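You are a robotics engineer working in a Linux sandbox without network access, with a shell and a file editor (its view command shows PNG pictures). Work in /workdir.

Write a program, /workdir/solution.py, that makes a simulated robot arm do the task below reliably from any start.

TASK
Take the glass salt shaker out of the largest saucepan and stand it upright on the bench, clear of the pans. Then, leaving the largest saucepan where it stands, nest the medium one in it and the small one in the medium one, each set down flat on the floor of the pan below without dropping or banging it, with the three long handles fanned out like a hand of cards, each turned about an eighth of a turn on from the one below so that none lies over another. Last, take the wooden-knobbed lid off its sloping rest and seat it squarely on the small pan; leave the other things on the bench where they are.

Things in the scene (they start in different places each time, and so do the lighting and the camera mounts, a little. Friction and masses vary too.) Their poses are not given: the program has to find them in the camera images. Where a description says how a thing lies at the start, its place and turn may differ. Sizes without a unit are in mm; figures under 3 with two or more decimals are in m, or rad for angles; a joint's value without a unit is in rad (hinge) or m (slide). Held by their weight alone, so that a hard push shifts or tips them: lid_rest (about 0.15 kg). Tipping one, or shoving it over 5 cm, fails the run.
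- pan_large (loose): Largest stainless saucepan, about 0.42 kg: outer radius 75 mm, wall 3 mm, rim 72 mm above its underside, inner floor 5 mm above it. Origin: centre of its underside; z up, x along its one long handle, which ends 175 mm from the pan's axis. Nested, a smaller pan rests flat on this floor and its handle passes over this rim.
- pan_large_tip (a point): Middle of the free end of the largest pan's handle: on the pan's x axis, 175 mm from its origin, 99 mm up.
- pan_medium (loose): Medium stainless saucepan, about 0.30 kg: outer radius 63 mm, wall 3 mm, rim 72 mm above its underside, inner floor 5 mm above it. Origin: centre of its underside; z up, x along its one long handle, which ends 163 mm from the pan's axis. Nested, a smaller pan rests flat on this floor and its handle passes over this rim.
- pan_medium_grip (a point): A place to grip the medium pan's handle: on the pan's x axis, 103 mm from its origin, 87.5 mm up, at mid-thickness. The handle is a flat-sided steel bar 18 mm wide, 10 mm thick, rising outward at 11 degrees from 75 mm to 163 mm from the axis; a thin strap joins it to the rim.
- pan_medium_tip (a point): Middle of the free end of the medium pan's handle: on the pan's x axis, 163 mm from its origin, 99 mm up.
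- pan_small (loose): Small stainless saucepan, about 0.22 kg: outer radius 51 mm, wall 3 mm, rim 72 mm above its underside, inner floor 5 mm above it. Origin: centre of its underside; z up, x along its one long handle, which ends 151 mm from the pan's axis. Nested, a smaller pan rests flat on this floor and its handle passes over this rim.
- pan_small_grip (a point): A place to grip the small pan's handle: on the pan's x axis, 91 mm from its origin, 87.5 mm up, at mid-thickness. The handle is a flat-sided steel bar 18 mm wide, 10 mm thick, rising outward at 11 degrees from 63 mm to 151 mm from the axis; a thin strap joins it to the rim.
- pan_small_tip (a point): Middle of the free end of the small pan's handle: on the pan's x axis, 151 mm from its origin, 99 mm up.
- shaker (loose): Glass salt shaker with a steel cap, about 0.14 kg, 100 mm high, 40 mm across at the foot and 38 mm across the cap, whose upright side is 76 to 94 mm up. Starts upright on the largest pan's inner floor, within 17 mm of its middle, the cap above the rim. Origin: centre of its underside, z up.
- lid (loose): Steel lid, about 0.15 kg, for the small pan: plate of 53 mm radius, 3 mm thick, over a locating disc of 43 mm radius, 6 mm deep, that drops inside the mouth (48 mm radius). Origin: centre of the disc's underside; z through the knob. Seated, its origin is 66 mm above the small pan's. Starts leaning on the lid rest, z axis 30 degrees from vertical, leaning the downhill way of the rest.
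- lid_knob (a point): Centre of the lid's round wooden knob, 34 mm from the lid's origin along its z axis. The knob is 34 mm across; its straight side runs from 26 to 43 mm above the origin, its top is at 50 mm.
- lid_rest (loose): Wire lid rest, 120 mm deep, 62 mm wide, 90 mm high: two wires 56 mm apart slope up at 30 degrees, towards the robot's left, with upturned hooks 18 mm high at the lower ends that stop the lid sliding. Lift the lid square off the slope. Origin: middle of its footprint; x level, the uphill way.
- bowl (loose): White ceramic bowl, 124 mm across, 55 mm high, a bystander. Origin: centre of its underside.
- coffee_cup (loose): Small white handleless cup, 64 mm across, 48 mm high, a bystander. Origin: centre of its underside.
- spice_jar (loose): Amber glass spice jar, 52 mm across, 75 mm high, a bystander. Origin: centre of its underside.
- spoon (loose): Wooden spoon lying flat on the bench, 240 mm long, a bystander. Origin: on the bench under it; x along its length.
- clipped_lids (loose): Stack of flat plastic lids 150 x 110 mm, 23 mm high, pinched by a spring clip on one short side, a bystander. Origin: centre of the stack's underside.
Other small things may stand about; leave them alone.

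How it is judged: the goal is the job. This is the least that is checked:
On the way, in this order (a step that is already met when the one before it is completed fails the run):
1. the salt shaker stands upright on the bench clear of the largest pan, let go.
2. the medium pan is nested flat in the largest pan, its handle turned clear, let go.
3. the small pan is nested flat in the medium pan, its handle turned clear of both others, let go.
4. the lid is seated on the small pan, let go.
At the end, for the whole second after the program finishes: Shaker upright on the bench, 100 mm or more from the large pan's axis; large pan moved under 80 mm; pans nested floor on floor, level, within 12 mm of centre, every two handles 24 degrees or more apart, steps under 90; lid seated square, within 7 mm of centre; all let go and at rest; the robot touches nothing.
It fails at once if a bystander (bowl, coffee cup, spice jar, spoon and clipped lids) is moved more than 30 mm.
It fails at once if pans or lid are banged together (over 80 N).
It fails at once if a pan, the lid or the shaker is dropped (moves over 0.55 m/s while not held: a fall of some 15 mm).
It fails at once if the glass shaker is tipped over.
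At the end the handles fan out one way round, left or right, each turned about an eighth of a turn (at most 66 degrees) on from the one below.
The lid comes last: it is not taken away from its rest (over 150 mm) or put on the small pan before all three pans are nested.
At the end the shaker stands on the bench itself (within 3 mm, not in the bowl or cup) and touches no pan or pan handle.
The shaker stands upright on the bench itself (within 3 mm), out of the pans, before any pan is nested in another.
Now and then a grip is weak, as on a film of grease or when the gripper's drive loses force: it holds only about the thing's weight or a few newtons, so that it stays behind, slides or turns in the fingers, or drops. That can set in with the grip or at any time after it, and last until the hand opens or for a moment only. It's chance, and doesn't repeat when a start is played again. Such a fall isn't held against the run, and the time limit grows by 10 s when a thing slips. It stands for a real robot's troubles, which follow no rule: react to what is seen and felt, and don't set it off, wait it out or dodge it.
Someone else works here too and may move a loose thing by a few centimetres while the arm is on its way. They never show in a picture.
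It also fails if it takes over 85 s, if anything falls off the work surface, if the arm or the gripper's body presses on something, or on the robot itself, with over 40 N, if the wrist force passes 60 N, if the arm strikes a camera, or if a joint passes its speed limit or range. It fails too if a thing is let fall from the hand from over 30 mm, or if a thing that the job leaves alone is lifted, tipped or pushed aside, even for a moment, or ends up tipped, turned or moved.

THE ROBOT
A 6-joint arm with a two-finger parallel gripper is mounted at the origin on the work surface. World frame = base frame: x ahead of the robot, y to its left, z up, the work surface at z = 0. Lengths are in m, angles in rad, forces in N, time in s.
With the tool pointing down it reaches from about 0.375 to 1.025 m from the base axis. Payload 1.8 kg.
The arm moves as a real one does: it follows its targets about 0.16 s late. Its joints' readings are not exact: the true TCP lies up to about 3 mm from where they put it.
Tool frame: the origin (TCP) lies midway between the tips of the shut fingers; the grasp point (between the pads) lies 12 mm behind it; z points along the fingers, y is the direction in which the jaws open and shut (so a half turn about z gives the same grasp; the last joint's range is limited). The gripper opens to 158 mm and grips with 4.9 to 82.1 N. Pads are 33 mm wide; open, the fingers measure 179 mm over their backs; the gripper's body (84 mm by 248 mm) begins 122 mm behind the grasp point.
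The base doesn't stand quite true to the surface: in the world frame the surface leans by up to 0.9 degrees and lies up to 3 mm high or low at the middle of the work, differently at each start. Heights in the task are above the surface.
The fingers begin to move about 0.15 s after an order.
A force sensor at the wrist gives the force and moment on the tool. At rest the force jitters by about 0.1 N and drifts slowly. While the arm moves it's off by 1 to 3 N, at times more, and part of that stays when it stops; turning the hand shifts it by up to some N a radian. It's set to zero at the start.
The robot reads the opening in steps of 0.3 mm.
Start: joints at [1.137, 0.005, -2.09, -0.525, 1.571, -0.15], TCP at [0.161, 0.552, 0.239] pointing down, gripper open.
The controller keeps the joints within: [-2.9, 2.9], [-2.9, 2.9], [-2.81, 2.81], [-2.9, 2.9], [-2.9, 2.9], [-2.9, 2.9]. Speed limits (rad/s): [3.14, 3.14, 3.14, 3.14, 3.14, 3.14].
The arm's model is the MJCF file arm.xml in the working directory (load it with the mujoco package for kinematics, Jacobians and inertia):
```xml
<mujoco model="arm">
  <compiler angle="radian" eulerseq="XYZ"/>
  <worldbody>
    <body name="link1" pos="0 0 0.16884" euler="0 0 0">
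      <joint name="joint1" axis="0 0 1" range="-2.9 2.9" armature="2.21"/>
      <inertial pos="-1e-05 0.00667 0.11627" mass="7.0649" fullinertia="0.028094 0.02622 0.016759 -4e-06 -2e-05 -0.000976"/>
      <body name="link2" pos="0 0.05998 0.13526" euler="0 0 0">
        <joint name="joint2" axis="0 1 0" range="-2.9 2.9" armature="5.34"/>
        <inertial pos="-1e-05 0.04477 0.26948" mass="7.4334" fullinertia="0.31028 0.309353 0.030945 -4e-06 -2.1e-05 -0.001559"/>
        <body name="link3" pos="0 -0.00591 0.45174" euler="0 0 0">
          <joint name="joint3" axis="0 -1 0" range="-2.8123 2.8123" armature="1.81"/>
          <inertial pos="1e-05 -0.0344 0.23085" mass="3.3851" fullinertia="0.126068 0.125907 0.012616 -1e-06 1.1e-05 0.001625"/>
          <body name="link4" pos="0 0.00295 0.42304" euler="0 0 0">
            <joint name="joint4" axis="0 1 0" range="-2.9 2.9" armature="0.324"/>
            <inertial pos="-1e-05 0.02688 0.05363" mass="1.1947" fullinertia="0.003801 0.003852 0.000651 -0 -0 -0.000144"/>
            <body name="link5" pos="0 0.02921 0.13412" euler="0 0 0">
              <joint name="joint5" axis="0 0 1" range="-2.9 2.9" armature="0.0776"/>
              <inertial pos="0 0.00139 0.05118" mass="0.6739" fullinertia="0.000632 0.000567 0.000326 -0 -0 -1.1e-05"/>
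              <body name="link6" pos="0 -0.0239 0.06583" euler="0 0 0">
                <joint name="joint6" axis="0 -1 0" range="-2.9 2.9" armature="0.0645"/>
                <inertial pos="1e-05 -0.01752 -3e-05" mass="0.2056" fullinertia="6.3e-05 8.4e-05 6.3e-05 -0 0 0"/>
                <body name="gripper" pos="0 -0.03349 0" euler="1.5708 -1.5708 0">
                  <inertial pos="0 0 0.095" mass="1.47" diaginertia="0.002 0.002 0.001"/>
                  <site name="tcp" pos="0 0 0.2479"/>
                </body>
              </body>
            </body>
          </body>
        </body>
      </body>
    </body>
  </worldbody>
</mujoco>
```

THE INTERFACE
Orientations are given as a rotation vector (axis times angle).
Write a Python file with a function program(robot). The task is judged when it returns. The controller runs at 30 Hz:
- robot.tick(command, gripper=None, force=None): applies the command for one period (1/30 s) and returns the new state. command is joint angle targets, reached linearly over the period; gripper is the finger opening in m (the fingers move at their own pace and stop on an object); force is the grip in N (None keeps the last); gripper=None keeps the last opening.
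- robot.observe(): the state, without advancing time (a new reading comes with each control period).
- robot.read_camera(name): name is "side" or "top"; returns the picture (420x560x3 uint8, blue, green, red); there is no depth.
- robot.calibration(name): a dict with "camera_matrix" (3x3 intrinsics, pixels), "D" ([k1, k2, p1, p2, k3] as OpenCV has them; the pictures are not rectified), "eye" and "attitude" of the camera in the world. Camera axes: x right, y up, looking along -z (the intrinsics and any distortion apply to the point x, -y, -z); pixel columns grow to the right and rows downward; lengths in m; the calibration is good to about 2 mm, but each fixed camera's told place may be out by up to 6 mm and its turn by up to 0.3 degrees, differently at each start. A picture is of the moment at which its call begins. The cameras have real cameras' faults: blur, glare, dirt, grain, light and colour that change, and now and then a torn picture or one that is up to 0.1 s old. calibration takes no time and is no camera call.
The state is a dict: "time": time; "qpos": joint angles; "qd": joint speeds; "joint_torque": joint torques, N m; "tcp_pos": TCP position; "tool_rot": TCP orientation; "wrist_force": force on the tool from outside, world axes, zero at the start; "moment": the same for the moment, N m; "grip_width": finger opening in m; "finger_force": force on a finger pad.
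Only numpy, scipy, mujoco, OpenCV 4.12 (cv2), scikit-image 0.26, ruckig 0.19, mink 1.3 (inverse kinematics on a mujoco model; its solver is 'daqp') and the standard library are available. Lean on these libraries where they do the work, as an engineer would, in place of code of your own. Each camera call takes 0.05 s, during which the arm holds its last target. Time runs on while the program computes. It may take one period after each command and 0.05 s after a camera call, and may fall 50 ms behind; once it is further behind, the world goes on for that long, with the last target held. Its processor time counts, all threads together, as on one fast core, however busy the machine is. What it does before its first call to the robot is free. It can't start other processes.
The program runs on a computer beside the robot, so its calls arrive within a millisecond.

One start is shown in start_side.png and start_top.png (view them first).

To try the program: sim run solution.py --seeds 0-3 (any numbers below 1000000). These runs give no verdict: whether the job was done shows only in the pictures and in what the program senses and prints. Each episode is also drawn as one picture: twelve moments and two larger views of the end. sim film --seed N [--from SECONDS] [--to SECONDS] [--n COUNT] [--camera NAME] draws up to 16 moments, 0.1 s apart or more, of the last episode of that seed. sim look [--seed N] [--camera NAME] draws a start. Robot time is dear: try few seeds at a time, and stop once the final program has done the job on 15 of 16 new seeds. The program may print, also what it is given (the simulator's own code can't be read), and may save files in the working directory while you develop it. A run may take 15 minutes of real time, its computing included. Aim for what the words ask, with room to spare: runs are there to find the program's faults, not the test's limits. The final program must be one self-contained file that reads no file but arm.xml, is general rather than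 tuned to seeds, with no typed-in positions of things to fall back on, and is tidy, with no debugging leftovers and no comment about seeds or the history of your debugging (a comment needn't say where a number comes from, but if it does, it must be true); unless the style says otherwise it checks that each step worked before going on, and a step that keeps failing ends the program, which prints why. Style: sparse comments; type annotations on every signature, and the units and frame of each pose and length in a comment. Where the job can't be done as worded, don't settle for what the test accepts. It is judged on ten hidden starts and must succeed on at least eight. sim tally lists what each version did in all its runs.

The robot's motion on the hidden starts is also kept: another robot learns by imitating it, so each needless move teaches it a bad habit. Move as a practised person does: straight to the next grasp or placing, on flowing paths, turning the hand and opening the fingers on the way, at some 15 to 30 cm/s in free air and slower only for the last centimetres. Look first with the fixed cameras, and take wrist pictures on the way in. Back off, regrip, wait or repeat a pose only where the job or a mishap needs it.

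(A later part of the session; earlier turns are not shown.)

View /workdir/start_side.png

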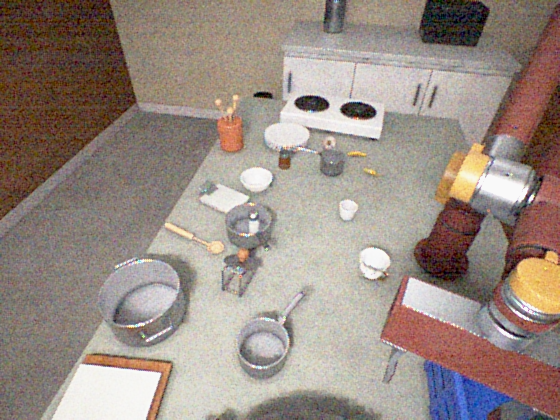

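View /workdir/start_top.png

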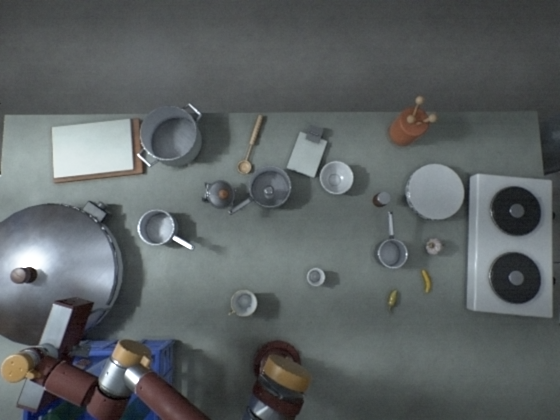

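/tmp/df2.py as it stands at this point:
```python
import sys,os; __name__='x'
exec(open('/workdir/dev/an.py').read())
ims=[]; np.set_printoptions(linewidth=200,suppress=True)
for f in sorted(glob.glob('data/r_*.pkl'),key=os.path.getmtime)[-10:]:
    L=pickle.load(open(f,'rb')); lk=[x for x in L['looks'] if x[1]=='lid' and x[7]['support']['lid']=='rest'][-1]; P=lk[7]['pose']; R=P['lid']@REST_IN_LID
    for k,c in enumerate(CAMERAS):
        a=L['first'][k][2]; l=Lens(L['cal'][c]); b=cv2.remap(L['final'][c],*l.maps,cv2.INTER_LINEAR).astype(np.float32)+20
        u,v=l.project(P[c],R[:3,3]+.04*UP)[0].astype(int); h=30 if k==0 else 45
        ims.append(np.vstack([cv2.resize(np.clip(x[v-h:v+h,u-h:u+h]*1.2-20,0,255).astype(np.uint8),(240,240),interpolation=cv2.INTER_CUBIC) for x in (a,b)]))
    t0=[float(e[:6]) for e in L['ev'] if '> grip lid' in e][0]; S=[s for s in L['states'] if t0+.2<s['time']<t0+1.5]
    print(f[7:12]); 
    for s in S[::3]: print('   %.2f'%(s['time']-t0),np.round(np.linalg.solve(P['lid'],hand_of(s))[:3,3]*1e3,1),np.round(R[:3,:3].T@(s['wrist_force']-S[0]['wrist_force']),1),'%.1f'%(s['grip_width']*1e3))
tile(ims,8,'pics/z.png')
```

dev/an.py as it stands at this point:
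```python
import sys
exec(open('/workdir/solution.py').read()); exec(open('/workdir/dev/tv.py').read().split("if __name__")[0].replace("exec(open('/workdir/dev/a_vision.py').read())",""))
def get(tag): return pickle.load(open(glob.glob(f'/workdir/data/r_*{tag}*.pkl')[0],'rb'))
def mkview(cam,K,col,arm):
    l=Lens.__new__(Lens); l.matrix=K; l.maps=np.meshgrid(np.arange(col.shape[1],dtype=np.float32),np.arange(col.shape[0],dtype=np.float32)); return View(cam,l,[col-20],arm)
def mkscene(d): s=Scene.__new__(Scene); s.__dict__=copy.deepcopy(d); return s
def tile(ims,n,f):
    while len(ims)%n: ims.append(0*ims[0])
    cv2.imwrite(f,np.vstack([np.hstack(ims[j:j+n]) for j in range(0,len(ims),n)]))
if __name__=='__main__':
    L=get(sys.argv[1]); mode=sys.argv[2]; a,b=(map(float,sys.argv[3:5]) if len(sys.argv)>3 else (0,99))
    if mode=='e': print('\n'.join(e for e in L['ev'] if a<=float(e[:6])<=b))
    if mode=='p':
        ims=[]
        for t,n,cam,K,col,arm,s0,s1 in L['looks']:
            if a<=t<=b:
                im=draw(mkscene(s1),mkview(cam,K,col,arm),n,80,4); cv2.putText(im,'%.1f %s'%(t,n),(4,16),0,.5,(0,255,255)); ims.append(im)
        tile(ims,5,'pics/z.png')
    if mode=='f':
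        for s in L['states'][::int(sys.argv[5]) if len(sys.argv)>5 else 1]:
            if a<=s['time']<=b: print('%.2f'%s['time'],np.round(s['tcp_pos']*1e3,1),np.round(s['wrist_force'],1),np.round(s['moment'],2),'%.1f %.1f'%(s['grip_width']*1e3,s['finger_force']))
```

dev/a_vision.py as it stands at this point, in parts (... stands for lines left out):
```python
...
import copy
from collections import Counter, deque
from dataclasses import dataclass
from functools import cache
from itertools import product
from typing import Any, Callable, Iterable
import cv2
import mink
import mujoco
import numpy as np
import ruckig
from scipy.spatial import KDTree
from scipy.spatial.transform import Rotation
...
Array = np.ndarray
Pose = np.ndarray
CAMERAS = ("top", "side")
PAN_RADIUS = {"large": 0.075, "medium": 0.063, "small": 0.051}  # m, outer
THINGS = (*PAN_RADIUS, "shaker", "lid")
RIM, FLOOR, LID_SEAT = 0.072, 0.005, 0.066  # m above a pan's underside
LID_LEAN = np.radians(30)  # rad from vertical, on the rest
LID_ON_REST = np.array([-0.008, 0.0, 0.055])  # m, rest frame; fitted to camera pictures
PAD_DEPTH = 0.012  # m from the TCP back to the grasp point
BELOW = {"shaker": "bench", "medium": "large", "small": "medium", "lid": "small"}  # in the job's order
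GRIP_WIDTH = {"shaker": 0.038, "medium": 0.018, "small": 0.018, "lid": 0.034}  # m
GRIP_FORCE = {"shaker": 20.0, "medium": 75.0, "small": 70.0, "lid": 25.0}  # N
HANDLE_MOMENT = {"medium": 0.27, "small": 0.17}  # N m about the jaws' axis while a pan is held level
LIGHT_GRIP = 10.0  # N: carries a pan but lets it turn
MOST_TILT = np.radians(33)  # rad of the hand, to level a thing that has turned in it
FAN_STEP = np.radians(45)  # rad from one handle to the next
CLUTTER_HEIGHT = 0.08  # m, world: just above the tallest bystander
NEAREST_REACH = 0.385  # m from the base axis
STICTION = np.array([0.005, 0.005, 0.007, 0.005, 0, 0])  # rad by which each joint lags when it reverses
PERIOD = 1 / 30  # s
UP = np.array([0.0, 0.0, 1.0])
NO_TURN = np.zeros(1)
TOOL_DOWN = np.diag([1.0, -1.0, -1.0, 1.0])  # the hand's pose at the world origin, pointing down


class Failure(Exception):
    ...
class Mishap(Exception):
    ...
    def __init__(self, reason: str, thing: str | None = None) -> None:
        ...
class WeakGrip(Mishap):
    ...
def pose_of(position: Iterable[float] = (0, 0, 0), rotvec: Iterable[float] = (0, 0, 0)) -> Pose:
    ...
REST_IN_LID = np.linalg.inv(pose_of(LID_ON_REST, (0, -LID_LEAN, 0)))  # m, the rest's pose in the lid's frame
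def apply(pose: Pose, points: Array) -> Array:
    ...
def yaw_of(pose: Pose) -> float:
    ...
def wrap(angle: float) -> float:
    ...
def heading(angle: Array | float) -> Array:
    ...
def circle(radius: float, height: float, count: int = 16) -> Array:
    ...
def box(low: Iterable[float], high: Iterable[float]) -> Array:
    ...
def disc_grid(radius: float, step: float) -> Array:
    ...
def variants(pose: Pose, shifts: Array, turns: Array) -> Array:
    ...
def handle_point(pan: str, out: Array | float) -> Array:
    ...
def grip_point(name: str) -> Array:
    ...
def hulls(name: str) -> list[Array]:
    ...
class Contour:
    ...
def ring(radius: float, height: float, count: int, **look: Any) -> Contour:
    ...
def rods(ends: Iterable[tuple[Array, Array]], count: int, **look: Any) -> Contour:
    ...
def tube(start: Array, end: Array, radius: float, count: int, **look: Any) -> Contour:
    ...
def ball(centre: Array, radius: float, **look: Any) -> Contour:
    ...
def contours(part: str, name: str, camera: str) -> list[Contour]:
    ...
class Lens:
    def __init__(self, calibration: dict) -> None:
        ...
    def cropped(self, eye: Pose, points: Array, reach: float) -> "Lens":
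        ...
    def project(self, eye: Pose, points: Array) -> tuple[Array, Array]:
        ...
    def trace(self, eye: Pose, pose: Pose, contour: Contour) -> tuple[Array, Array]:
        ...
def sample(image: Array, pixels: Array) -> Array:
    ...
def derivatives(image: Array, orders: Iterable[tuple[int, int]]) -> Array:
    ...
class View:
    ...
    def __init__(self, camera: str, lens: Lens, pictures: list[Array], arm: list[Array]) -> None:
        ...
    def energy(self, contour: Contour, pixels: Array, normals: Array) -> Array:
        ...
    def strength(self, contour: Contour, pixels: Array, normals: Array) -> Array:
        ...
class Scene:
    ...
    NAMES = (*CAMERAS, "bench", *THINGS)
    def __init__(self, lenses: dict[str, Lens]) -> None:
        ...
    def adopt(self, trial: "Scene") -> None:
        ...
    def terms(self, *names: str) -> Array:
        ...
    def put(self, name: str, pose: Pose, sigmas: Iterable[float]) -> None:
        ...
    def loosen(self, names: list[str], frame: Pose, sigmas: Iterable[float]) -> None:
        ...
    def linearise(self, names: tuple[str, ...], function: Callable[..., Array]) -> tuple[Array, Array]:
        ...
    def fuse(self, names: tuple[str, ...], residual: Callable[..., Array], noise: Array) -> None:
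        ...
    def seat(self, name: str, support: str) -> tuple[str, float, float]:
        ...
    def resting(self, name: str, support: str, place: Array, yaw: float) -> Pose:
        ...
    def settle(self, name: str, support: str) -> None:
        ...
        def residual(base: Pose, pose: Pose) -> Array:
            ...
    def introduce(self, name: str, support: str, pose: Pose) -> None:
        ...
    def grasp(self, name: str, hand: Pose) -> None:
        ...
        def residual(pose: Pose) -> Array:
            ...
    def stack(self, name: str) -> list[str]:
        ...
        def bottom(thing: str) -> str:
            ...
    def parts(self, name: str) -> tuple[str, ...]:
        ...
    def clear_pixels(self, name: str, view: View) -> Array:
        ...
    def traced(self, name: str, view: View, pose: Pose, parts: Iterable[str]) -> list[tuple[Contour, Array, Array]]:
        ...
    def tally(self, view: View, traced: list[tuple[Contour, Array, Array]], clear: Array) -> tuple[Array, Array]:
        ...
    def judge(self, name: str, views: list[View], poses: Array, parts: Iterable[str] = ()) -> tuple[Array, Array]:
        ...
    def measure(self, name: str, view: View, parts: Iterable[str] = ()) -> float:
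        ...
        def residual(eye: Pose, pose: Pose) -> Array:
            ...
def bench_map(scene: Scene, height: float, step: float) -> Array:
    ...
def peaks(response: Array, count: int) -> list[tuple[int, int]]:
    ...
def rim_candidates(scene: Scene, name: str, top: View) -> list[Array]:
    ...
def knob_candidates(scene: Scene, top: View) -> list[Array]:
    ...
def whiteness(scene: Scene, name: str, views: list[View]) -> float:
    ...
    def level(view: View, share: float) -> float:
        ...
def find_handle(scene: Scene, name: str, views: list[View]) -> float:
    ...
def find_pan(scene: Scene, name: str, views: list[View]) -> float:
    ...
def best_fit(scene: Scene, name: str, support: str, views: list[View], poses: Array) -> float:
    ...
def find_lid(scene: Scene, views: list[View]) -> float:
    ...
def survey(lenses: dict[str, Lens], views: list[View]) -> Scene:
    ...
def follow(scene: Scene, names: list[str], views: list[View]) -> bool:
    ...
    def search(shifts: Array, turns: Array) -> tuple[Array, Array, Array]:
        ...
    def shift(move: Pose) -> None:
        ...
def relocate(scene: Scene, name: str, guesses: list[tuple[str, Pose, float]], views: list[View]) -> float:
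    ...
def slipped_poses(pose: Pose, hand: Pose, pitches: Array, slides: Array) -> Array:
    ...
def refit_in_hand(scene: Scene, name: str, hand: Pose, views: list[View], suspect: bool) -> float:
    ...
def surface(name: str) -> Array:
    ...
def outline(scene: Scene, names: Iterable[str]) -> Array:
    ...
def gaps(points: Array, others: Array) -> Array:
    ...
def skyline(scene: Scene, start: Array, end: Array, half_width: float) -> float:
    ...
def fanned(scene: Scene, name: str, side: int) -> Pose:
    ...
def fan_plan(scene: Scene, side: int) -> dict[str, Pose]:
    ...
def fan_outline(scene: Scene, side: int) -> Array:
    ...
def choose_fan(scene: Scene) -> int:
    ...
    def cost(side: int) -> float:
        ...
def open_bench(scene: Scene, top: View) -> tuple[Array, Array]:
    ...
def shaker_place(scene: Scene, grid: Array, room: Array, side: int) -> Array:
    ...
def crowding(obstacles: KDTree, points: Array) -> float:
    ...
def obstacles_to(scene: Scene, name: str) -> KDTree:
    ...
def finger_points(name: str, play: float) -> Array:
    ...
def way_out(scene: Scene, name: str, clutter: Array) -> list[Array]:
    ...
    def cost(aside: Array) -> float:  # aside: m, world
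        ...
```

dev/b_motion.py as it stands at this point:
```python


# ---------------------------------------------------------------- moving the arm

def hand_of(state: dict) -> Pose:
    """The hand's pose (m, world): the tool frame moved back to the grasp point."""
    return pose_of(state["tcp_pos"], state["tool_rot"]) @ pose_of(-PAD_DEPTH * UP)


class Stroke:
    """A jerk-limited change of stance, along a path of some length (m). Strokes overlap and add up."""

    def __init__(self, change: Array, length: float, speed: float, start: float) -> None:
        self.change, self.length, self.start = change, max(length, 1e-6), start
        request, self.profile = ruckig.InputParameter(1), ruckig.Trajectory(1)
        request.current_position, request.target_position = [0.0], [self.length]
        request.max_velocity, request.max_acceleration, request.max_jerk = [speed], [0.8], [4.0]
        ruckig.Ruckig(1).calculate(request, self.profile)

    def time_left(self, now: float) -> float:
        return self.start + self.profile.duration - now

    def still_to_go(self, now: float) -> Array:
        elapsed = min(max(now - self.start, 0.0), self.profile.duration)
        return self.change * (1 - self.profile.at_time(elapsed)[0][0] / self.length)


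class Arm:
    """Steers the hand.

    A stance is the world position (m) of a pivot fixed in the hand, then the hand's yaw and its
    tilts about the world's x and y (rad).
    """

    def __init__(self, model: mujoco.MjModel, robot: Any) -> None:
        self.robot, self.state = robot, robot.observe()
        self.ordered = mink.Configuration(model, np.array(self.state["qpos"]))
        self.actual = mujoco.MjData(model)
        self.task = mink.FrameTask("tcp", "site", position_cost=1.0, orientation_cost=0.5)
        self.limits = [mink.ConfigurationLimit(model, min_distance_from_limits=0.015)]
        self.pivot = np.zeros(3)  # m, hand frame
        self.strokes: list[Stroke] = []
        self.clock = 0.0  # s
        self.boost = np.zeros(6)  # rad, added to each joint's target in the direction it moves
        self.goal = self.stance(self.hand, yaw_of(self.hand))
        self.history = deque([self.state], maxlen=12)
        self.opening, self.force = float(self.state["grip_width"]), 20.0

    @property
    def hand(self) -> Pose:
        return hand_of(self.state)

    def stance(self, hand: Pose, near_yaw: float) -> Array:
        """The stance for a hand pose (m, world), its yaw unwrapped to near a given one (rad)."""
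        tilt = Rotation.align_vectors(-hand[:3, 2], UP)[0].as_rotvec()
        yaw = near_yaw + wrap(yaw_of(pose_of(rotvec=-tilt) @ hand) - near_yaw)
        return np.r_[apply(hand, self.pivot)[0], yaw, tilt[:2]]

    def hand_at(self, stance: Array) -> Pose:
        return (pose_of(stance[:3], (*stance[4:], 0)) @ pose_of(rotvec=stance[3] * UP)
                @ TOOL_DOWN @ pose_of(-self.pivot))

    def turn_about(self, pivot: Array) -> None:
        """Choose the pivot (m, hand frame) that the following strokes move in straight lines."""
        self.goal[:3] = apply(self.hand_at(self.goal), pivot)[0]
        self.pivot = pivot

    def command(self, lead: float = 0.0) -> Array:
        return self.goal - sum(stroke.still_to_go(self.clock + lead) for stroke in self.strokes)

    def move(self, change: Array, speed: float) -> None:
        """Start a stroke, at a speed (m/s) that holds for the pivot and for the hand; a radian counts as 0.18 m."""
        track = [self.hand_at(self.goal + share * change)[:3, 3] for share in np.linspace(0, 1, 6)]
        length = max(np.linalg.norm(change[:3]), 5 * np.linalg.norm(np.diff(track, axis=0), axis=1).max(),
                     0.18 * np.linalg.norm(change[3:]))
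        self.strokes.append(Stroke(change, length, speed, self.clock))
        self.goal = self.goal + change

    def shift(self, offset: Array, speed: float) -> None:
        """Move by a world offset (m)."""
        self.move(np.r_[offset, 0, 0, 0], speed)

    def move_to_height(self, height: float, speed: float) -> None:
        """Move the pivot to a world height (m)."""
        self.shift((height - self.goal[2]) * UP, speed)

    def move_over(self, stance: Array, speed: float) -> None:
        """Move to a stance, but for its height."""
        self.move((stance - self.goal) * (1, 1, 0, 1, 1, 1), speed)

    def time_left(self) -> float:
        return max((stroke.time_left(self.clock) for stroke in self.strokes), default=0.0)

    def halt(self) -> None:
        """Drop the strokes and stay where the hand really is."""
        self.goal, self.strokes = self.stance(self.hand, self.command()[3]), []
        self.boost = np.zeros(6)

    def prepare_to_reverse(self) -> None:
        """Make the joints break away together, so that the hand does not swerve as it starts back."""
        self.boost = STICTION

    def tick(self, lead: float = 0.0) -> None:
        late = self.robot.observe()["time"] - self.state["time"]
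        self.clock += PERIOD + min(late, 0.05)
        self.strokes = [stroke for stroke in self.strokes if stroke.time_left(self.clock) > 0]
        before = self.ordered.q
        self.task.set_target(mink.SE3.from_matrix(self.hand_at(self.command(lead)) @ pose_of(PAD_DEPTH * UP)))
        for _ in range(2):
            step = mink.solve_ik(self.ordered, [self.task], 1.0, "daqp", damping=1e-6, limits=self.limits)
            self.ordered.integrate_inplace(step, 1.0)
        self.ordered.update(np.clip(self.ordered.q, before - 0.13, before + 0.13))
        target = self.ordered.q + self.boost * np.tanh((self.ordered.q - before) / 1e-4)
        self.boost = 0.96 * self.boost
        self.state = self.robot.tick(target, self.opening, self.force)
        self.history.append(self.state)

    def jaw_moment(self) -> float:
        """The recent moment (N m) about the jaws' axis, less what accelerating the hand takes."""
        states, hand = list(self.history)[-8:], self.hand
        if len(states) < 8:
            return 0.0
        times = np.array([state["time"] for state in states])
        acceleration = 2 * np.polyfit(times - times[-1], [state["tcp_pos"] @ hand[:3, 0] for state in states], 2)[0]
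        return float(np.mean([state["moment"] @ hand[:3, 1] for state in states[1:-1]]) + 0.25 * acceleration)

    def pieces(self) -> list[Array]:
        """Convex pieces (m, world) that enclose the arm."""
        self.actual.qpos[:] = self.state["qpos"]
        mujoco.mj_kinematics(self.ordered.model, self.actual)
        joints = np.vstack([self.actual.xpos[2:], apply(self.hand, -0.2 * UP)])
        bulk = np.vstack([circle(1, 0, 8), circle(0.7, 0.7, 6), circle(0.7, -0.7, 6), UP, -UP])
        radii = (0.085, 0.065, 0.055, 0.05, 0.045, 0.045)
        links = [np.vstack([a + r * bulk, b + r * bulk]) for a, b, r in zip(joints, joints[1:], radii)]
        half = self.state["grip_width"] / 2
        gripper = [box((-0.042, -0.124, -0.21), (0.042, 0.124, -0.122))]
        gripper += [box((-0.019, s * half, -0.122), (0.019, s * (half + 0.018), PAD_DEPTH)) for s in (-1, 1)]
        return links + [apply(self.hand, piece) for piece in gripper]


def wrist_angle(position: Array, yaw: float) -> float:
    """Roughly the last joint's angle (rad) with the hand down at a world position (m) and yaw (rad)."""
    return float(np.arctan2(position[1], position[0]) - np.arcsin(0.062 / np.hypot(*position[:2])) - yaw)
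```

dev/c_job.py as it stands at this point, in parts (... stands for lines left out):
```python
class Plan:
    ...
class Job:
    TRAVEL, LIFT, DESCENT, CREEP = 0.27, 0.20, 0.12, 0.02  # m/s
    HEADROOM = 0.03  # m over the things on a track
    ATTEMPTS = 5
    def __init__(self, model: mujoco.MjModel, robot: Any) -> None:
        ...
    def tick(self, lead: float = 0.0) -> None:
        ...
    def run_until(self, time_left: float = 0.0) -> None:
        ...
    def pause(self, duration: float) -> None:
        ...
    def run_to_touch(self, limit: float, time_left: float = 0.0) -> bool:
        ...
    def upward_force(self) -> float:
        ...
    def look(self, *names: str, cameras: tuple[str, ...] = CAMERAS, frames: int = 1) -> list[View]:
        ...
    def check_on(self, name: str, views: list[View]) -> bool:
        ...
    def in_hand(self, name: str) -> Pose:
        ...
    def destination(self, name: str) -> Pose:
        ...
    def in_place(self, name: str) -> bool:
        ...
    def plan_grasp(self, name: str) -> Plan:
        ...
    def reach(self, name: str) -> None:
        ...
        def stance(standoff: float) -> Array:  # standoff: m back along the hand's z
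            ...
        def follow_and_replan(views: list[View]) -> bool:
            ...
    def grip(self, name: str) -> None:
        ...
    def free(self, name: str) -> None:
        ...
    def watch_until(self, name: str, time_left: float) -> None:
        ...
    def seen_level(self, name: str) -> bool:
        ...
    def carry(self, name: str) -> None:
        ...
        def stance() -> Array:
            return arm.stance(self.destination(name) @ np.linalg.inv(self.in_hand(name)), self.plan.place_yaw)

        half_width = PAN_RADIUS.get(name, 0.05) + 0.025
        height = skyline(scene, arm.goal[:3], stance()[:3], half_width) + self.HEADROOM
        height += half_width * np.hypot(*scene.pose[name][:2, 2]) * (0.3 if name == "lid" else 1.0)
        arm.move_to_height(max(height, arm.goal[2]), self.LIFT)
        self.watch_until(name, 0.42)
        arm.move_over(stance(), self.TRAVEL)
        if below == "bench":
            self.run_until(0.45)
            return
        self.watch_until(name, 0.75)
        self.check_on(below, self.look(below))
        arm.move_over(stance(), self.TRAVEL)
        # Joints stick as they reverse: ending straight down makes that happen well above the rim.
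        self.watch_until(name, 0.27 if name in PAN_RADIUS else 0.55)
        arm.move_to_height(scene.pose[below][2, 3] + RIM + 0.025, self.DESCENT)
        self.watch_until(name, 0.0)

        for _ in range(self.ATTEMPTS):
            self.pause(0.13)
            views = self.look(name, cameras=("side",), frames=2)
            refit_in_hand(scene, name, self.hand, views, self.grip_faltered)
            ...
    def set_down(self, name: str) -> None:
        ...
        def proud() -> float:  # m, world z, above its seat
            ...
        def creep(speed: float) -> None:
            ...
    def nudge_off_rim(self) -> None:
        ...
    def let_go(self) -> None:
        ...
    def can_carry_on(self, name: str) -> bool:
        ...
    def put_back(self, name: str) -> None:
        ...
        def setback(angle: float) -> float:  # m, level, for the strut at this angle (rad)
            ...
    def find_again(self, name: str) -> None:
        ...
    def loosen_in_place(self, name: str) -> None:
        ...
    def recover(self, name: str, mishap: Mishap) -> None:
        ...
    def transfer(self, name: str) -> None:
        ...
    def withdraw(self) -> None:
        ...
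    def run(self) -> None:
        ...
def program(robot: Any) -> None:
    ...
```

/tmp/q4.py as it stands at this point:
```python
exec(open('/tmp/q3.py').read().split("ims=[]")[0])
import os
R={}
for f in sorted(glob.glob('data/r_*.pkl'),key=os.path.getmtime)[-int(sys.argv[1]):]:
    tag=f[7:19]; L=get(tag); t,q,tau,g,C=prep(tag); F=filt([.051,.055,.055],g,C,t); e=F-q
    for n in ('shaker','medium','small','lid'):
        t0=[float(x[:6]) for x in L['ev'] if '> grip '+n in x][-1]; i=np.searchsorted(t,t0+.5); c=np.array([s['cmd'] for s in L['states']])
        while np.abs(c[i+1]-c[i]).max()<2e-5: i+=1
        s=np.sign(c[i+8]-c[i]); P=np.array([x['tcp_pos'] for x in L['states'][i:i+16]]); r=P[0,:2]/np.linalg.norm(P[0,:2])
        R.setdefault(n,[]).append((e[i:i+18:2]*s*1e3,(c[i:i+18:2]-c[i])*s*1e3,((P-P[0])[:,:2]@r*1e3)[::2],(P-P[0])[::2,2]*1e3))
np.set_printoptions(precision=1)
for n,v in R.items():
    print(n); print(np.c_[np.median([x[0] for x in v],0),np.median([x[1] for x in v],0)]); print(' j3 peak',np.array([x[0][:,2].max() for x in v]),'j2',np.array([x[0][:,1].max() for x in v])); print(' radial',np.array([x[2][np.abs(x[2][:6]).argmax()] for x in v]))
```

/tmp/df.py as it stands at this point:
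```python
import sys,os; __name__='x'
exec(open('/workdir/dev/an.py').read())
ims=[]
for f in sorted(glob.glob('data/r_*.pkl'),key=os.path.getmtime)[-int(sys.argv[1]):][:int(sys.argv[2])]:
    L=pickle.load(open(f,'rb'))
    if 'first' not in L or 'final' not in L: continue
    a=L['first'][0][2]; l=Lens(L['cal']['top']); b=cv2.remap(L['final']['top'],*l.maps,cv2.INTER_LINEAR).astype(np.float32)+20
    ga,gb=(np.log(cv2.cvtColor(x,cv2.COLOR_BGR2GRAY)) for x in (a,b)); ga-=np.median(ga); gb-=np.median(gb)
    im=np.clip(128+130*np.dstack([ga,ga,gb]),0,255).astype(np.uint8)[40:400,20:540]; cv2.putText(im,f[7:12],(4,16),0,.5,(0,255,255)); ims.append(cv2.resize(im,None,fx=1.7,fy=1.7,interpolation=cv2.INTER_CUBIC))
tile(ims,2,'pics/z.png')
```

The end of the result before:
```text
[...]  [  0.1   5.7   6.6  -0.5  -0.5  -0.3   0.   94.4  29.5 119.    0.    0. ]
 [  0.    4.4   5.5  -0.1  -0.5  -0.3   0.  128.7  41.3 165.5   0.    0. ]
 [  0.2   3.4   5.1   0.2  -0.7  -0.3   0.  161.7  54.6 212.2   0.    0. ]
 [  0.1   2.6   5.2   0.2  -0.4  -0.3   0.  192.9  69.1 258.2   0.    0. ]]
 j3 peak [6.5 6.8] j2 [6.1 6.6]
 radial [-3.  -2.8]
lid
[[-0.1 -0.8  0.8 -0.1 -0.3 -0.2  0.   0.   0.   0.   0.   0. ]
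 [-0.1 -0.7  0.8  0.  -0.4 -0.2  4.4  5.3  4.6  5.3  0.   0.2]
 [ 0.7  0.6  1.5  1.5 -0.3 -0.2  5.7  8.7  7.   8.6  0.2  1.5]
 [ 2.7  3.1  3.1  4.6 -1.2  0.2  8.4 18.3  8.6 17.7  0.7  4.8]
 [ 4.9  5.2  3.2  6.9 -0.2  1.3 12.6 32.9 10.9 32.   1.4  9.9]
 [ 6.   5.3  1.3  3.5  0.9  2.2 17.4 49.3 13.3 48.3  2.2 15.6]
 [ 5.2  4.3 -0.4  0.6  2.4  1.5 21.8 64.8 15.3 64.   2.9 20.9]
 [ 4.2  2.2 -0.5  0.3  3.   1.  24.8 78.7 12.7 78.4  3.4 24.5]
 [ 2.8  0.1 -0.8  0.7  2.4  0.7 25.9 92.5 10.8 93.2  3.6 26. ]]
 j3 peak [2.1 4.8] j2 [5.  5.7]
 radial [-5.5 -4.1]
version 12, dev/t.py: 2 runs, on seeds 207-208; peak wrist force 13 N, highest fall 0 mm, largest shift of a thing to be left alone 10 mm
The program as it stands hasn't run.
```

```bash
cd /workdir && python dev/an.py 598910818593 e 10 20; python dev/an.py 598910818593 p 10 19; cp pics/z.png pics/z2.png; sed -i 's/getmtime)\[-10:\]/getmtime)[-int(sys.argv[1]):]/; s/S\[::3\]/S[int(sys.argv[2])::1]/' /tmp/df2.py; python /tmp/df2.py 2 16
```

View /workdir/pics/z2.png

View /workdir/pics/z.png

```text
 10.04    measure shaker bench top ev 0.33/1.50 d [ 0.1  0.3 -0.1] [ 0.  -0.  -0.1] cam [-0.2  0.   0.4]
 10.04    measure shaker bench side ev 1.95/3.00 d [ 0.   0.1 -0.1] [-0.   0.  -0.1] cam [-0.2  0.3  0.2]
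 10.04   follow ['shaker'] True [ 0.1  0.4 -0.2]  84 ms
 10.07    measure medium bench top ev 0.00/0.00 d [0. 0. 0.] [0. 0. 0.] cam [0. 0. 0.]
 10.07    measure medium bench side ev 1.24/3.84 d [-0.2  1.2  0.3] [ 0.1 -0.   0.1] cam [-0.1 -0.1  0. ]
 10.07   follow ['medium'] True [-0.2  1.2  0.3]  111 ms
 10.49    measure medium bench side ev 1.15/3.53 d [0.2 0.7 0.3] [ 0.1 -0.   0.1] cam [ 0.  -0.   0.2]
 10.49   follow ['medium'] True [0.2 0.7 0.3]  69 ms
 10.99 > grip medium
 11.61    measure medium hand side ev 0.87/2.41 d [-0.   0.1 -0.7] [ 0.  -0.1  0. ] cam [-0.2 -0.3  0.1]
 11.61 > carry medium
 12.57 !! force medium 46.0
 12.64 !! force medium 75.0
 14.01    measure large bench top ev 0.97/1.83 d [-0.1 -0.1 -0.1] [-0.  0.  0.] cam [-0.   0.   0.3]
 14.01    measure large bench side ev 1.50/3.65 d [-0.1  0.1  0. ] [-0.  0. -0.] cam [ 0.  -0.1 -0.1]
 14.01   follow ['large'] True [-0.2 -0.  -0. ]  76 ms
 15.24    measure medium hand side ev 0.46/3.24 d [ 1.1  2.4 -2.5] [ 0.  -0.6  0. ] cam [-0.1 -3.   0. ]
 15.24    measure medium hand side ev 0.68/3.25 d [-0.1 -0.2  0.1] [ 0.  -0.2  0. ] cam [ 0.1 -0.5 -0.4]
 15.24   refit medium True 0.68 [ 0.7  0.  -8.4] [ 0.  -4.2  0. ] !!
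 15.24    measure large bench side ev 1.28/2.62 d [-0.2  0.   0.1] [-0.  0.  0.] cam [ 0.  -0.2 -0.2]
 15.24   follow ['large'] True [-0.2  0.   0.1]  82 ms
 15.91    measure medium hand side ev 0.83/3.26 d [-0.2 -0.2 -0.5] [ 0.  -0.4  0. ] cam [ 0.1 -0.5 -0.4]
 15.91    measure medium hand side ev 0.85/3.27 d [1.2 1.4 0.8] [ 0.   0.3 -0. ] cam [-0.1 -0.4 -0.3]
 15.91   refit medium False 0.83 [ 0.2 -0.1 -0.5] [ 0.  -0.4  0. ] 
 15.91    measure large bench side ev 1.19/2.59 d [-0.1  0.1  0.1] [-0.  0.  0.] cam [ 0.  -0.2 -0.2]
 15.91   follow ['large'] True [-0.1  0.1  0.1]  62 ms
 15.91 > set_down medium
 16.44 !! set_down it came to rest too high
 16.44 > recover medium
 16.44 > can_carry_on medium
 17.04    measure medium hand top ev 0.70/2.00 d [-0.8 -4.3 -3.3] [ 0.  -1.  -0.2] cam [-0.4  1.1  0.3]
 17.04    measure medium hand side ev 0.93/3.24 d [-0.1 -0.1  0.4] [-0.  -0.1  0. ] cam [ 0.1 -0.2 -0.3]
 17.04    measure medium hand top ev 0.99/1.99 d [ 1.1 -0.5 -0.7] [ 0.  -0.2 -0.1] cam [-0.5  0.2  0.4]
 17.04    measure medium hand side ev 0.86/3.21 d [1.2 1.2 1.8] [-0.   0.8 -0. ] cam [-0.2 -0.1 -0.1]
 17.04   refit medium True 1.86 [10.6  1.6 -4.7] [ 0.  -3.3 -0.2] !!
 17.04 > carry medium
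 17.54    measure large bench top ev 0.46/0.85 d [-0.1 -0.1 -0. ] [-0.  0. -0.] cam [0.  0.  0.1]
 17.54    measure large bench side ev 1.08/2.66 d [ 0.4 -0.1  0.2] [0. 0. 0.] cam [ 0.  -0.2 -0.6]
 17.54   follow ['large'] True [ 0.3 -0.3  0.1]  115 ms
 18.41    measure medium hand side ev 1.16/3.24 d [1.1 1.  0.5] [-0.   0.3 -0.1] cam [-0.1 -0.5 -0.6]
 18.41    measure medium hand side ev 1.22/3.26 d [0.8 1.1 0.9] [-0.   0.3 -0. ] cam [ 0.  -0.4 -0.5]
 18.41   refit medium False 1.16 [-1.5  0.4  0.5] [-0.   0.3 -0.1] 
 18.41    measure large bench side ev 1.11/2.58 d [-0.  -0.1  0.2] [0.  0.  0.1] cam [ 0.1 -0.3 -0.7]
 18.41   follow ['large'] True [-0.  -0.1  0.2]  66 ms
 18.41 > set_down medium
 19.77   settle medium [0.8 0.8 1.2] [-0.1  0.1]
 19.77 > let_go
 19.98 > reach small
57894
   0.77 [ 0.8  0.1 34.8] [-0.4 -2.   3.8] 33.4
   0.80 [ 0.9  0.7 34.7] [ 0.2 -2.4  3.3] 33.4
   0.83 [ 0.9  1.7 34.8] [ 0.7 -2.1  2.3] 33.4
   0.87 [ 0.6  3.1 35.1] [ 1.4 -1.4  0.7] 33.4
   0.90 [-0.2  4.7 35.8] [ 1.6 -0.4 -1.2] 33.4
   0.93 [-1.4  6.  37.1] [ 1.   0.5 -2.5] 33.4
   0.96 [-2.1  6.6 39.2] [ 0.6  1.3 -3. ] 33.4
   1.00 [-2.2  6.3 42.3] [ 0.4  1.2 -2.3] 33.4
   1.03 [-1.8  5.4 46. ] [-0.   0.2 -1.2] 33.4
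   1.07 [-1.3  4.4 49.9] [ 0.3 -0.5 -1.1] 33.4
   1.10 [-1.   3.6 53.5] [-0.1 -0.2 -0.5] 33.4
   1.13 [-0.9  3.3 56.6] [-0.4 -0.2 -1. ] 33.4
   1.17 [-0.9  3.2 59.2] [ 0.5  1.  -2.3] 33.4
   1.20 [-0.3  2.9 61.9] [ 0.5  0.6 -2.4] 33.4
   1.23 [ 0.8  2.3 64.9] [-0.4  0.2 -2.5] 33.4
   1.27 [ 2.6  1.7 68.1] [-0.6 -0.8 -1.3] 33.4
   1.30 [ 5.   1.2 71.7] [ 0.2 -0.5 -1.8] 33.4
   1.33 [ 7.7  0.9 75.4] [ 1.2  0.3 -0.9] 33.4
   1.37 [10.3  0.7 79.5] [ 0.9  0.1 -1.9] 33.4
   1.40 [12.7  0.6 83.9] [ 0.7  0.5 -1.9] 33.4
   1.43 [15.1  0.5 88.4] [ 0.1  0.3 -1.6] 33.4
   1.46 [17.8  0.5 93. ] [ 0.4  0.3 -0.6] 33.4
   1.50 [20.6  0.5 97.7] [ 0.1  0.7 -0. ] 33.4
59891
   0.77 [ 0.8 -0.1 34.2] [-0.6  0.8  2.1] 33.4
   0.80 [ 0.6  0.  34.4] [ 1.6 -0.4 -0.6] 33.4
   0.83 [-0.1  0.6 34.7] [ 1.3 -0.6 -2.1] 33.4
   0.87 [-0.8  1.5 35.5] [ 1.2 -0.4 -2.6] 33.4
   0.90 [-1.6  2.2 36.8] [ 1.1 -0.4 -2.6] 33.4
   0.93 [-2.2  2.5 38.9] [ 0.3 -0.2 -3.7] 33.4
   0.96 [-2.4  2.4 41.7] [ 0.5  0.3 -3. ] 33.4
   1.00 [-2.3  2.1 44.8] [ 0.8  1.3 -2.8] 33.4
   1.03 [-2.3  1.7 48.1] [ 0.5  0.6 -2.4] 33.4
   1.07 [-2.   1.5 51.3] [ 0.4  0.5 -1.7] 33.4
   1.10 [-1.7  1.2 54.5] [ 0.  -0.4 -1.5] 33.4
   1.13 [-1.4  1.  57.4] [-0.  -0.3 -2.2] 33.4
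   1.16 [-0.9  0.9 60.1] [-0.   0.3 -1.9] 33.4
   1.20 [-0.1  0.6 62.7] [ 0.2  0.1 -2.2] 33.4
   1.23 [ 1.1  0.3 65.5] [ 0.9 -0.8 -1.7] 33.4
   1.27 [ 2.4  0.3 68.5] [ 0.3  0.  -2.1] 33.4
   1.30 [ 4.   1.  71.4] [ 0.2 -0.7 -2.2] 33.4
   1.33 [ 5.8  1.8 74.4] [ 0.5  0.6 -2. ] 33.4
   1.37 [ 7.8  2.2 78. ] [ 0.5  0.  -1.6] 33.4
   1.40 [ 9.9  2.1 82. ] [ 0.4 -0.6 -2.3] 33.4
   1.43 [12.4  1.9 86.4] [ 0.6 -0.5 -1.8] 33.4
   1.46 [14.9  1.7 90.9] [ 0.5 -1.3 -1. ] 33.4
   1.50 [17.1  1.7 95.4] [ 0.2 -0.7 -0.3] 33.4
```

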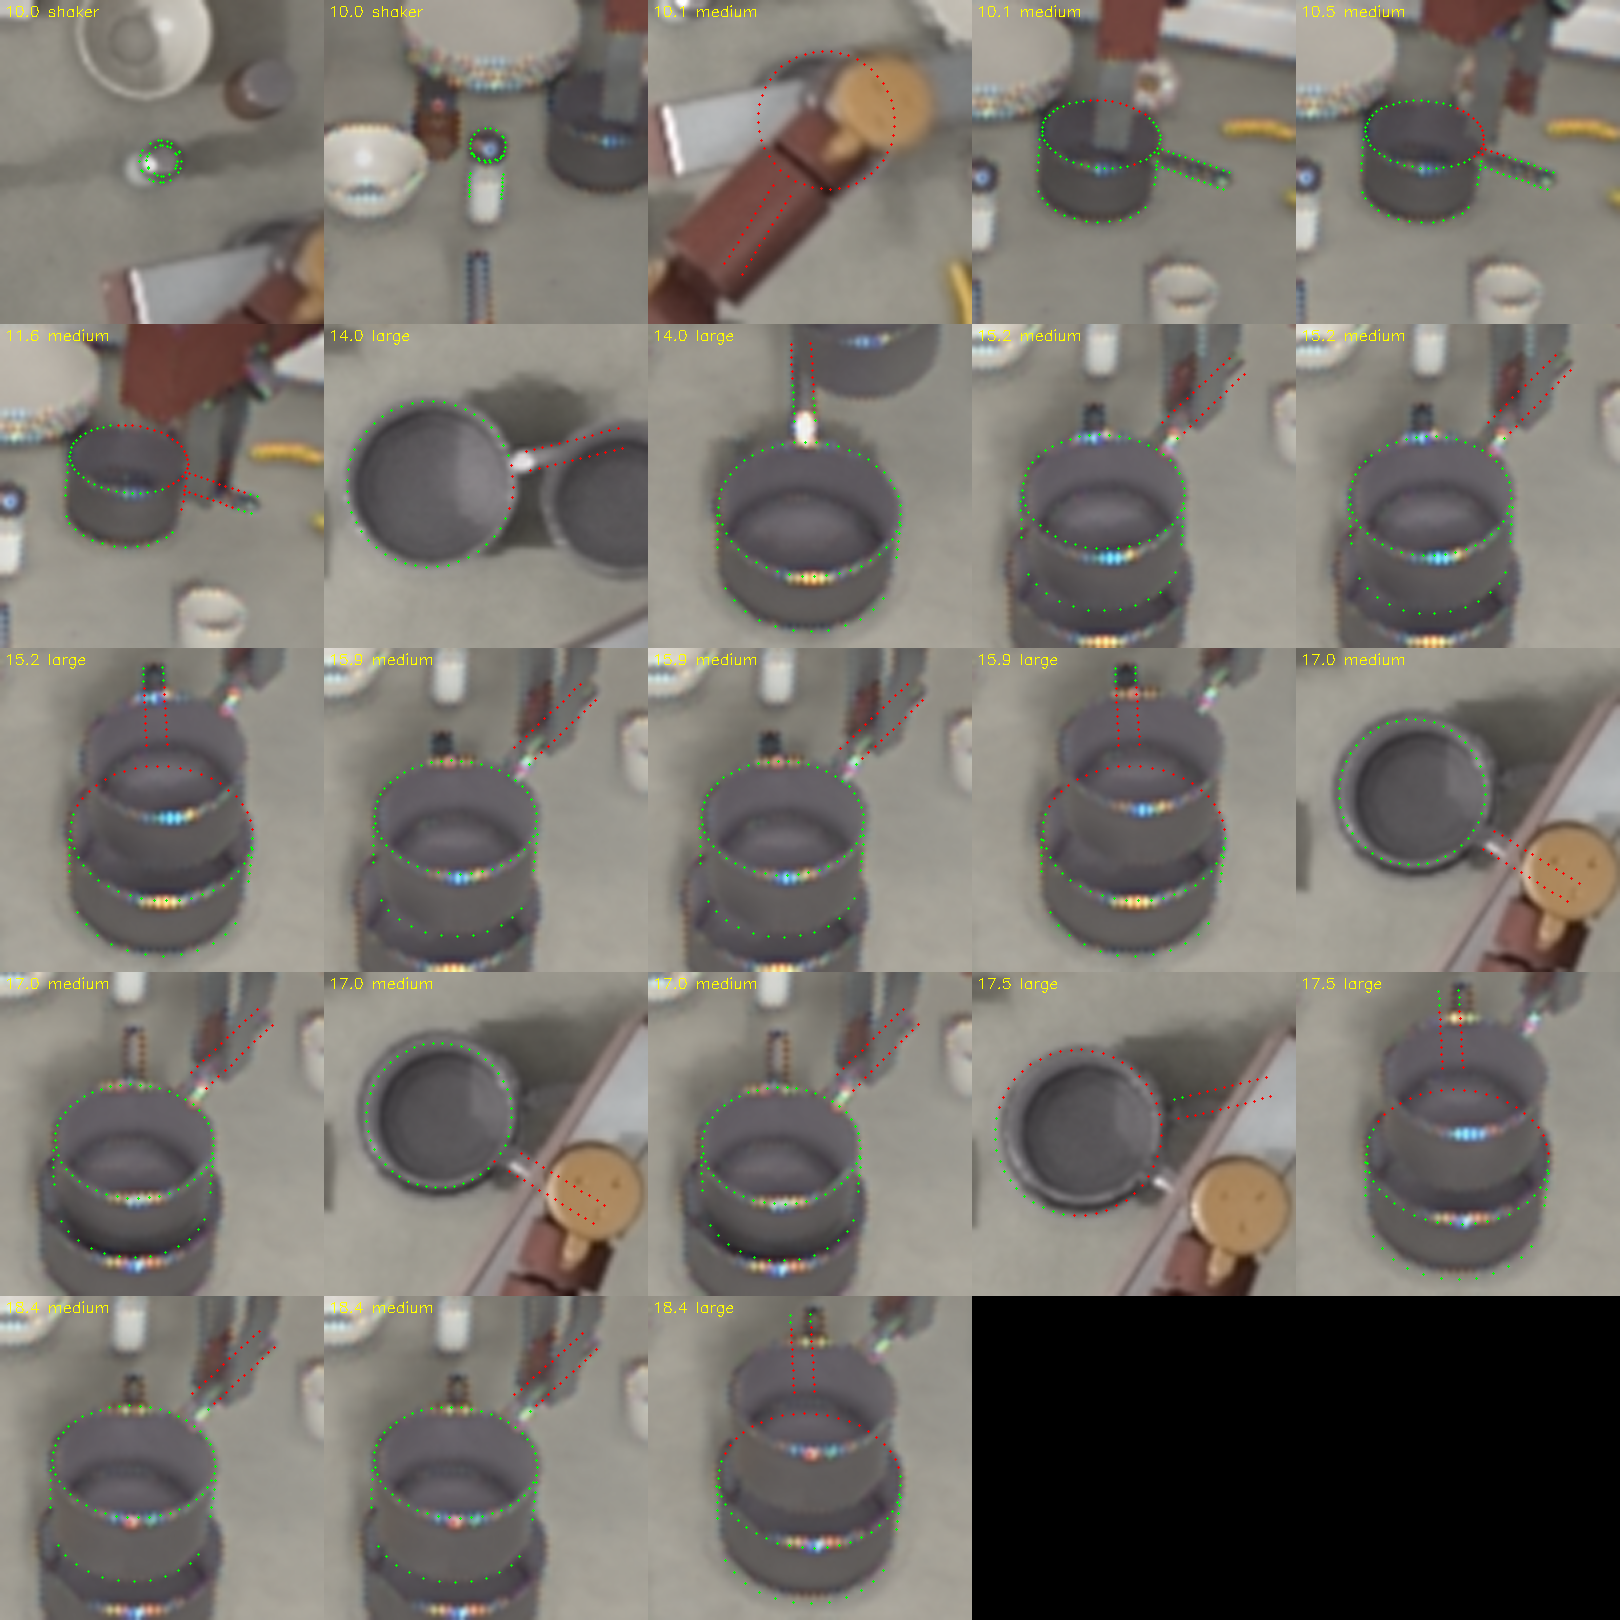

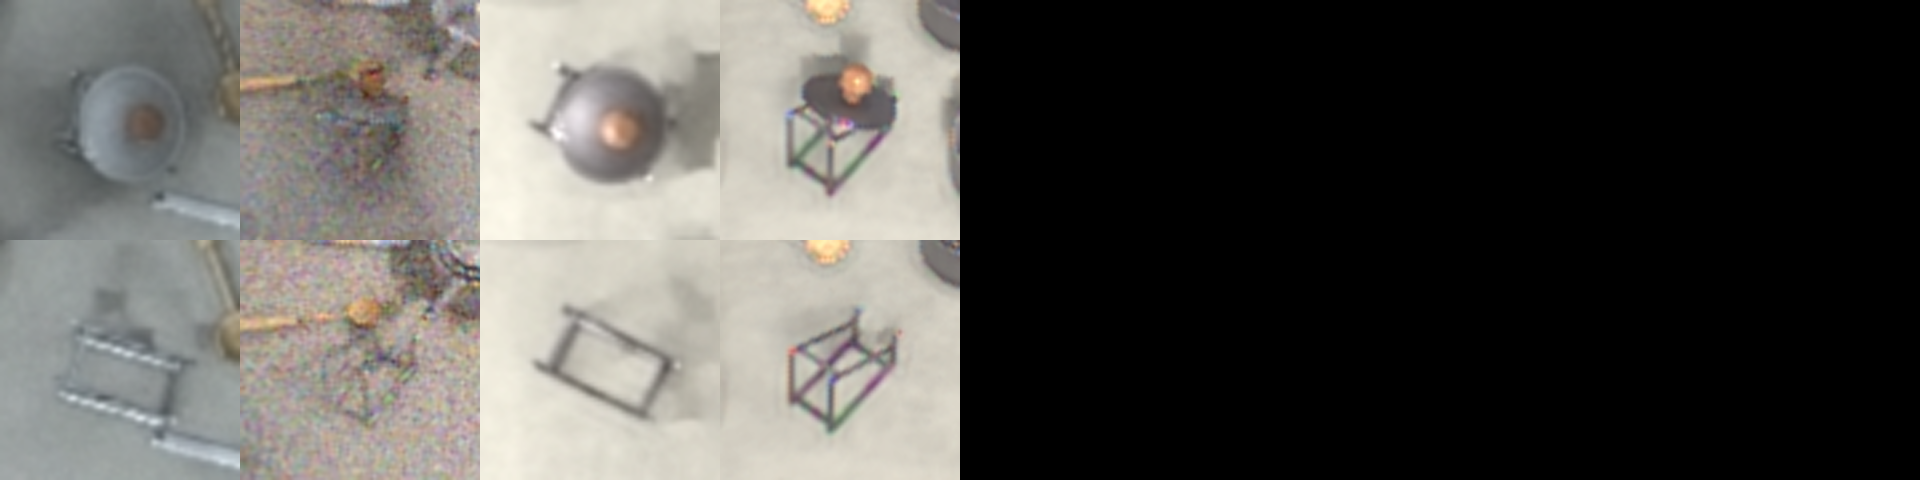

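```bash
cd /workdir && python - <<'E'
def sub(s,a,b):
    assert s.count(a)==1,(s.count(a),a); return s.replace(a,b)
p='dev/a_vision.py'; s=open(p).read()
s=sub(s,"STICTION = np.array([0.005, 0.005, 0.007, 0.005, 0, 0])  # rad by which each joint lags when it reverses","STICTION = np.array([0, 0.004, 0.008, 0.003, 0, 0])  # rad made up for when a joint reverses at lift-off")
open(p,'w').write(s)
p='dev/b_motion.py'; s=open(p).read()
s=sub(s,"        self.boost = np.zeros(6)  # rad, added to each joint's target in the direction it moves\n",
"        self.bearing = np.zeros(6)  # -1..1: the way each joint last moved\n        self.boost = np.zeros(6)  # rad, added to a joint's target while it moves that way\n")
s=sub(s,"        self.boost = STICTION\n","        self.boost = -STICTION * self.bearing\n")
s=sub(s,"""        target = self.ordered.q + self.boost * np.tanh((self.ordered.q - before) / 1e-4)
        self.boost = 0.96 * self.boost
        self.state = self.robot.tick(target, self.opening, self.force)
""","""        moved = self.ordered.q - before
        self.bearing = np.clip(self.bearing + moved / 0.002, -1, 1)
        self.boost = 0.96 * self.boost
        self.state = self.robot.tick(self.ordered.q + self.boost * (self.boost * moved > 0), self.opening, self.force)
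""")
open(p,'w').write(s)
p='dev/c_job.py'; s=open(p).read()
s=sub(s,"""            views = self.look(name, cameras=("side",), frames=2)
            refit""","""            views = self.look(name) if name in PAN_RADIUS else self.look(name, cameras=("side",), frames=2)
            refit""")
open(p,'w').write(s)
E
cat > /tmp/q5.py <<'E'
exec(open('/tmp/q3.py').read().split("ims=[]")[0])
import os
np.set_printoptions(precision=1)
for f in sorted(glob.glob('data/r_*.pkl'),key=os.path.getmtime)[-12:]:
    tag=f[7:19]; L=get(tag); t,q,tau,g,C=prep(tag); F=filt([.051,.055,.055],g,C,t); e=F-q; c=np.array([s['cmd'] for s in L['states']])
    t0=[float(x[:6]) for x in L['ev'] if '> grip lid' in x][-1]; i=np.searchsorted(t,t0+.5)
    while np.abs(c[i+1]-c[i]).max()<2e-5: i+=1
    P=[x for x in L['looks'] if x[1]=='lid' and x[7]['support']['lid']=='rest'][-1][7]['pose']['lid']
    H=np.array([np.linalg.solve(P,hand_of(s))[:3,3] for s in L['states'][i:i+14]]); H-=H[0]
    print(tag[:5],'j3 before',(c[i-44:i-16:4,2]-c[i,2])*1e3,'after',(c[i+4:i+17:4,2]-c[i,2])*1e3,'e3 %.1f'%(e[i,2]*1e3),e[i+6:i+16:3,2]*1e3,'y',H[np.abs(H[:,1]).argmax()]*1e3)
E
python /tmp/q5.py
```

```text
66982 j3 before [31.9 40.9 38.9 26.  15.9  7.4  1.7] after [ 0.6  4.1  9.6 15. ] e3 -0.7 [-0.3  0.6  4.5  5.6] y [1.5 5.3 4.7]
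67882 j3 before [-41.6 -29.7 -22.6 -19.6 -15.4  -9.3  -2.7] after [ -1.3  -8.3 -16.6 -19.5] e3 -0.1 [-0.5 -2.1 -3.8 -2.7] y [0.5 0.6 3.5]
68830 j3 before [-66.5   7.5  43.   34.8  22.1  10.9   2.6] after [ 0.9  6.7 14.9 21.7] e3 -0.6 [-0.2  1.2  6.2  5.8] y [2.1 6.  2.5]
70624 j3 before [-7.9 64.8 91.3 67.4 44.3 22.4  5.3] after [ 2.4 16.2 34.8 47.6] e3 -0.6 [0.1 3.8 6.3 4.1] y [2.4 2.7 2.3]
99892 j3 before [-60.8   9.4  42.9  34.6  22.   10.9   2.7] after [ 0.9  6.5 14.6 21.3] e3 -0.6 [-0.3  1.1  6.2  5.9] y [2.1 6.1 2.5]
01652 j3 before [-40.  -10.6   1.9  -0.   -2.1  -2.3  -0.9] after [-0.5 -3.  -5.3 -4.5] e3 -0.0 [-0.3 -0.7 -1.5 -3.9] y [0.7 2.2 2.3]
01823 j3 before [-12.9  40.8  59.7  42.4  26.7  12.4   2.4] after [ 1.4  9.5 20.8 29.5] e3 -0.8 [-0.4  1.7  7.1  5.6] y [2.6 6.  2.1]
02199 j3 before [12.4 71.9 92.7 68.3 44.9 22.8  5.5] after [ 2.4 16.6 35.6 48.5] e3 -0.6 [0.  3.9 5.9 4.3] y [2.  2.3 2.2]
26943 j3 before [28.5 54.9 52.1 37.3 23.6 11.4  2.5] after [ 1.1  7.9 17.5 25. ] e3 -0.4 [-0.   1.8  6.4  5.2] y [2.3 5.1 2.7]
27888 j3 before [-30.2 -22.4 -18.4 -16.4 -12.6  -7.1  -1.6] after [ -1.2  -7.6 -15.1 -17.6] e3 -0.4 [-0.7 -2.2 -3.1 -2.4] y [1.4 1.7 5.5]
57894 j3 before [-26.9  -4.5   5.4   1.8  -0.7  -1.4  -0.6] after [-6.5 -7.8 -8.8  0.3] e3 -1.3 [-2.1 -0.6  2.6  1.5] y [-2.7  7.4  4.3]
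59891 j3 before [-59.  -35.3 -24.  -20.7 -16.1  -9.5  -2.6] after [ -7.5 -13.9 -21.7 -21.8] e3 -0.2 [-4.1 -3.9 -1.7 -0.8] y [-3.   2.6  4.7]
```

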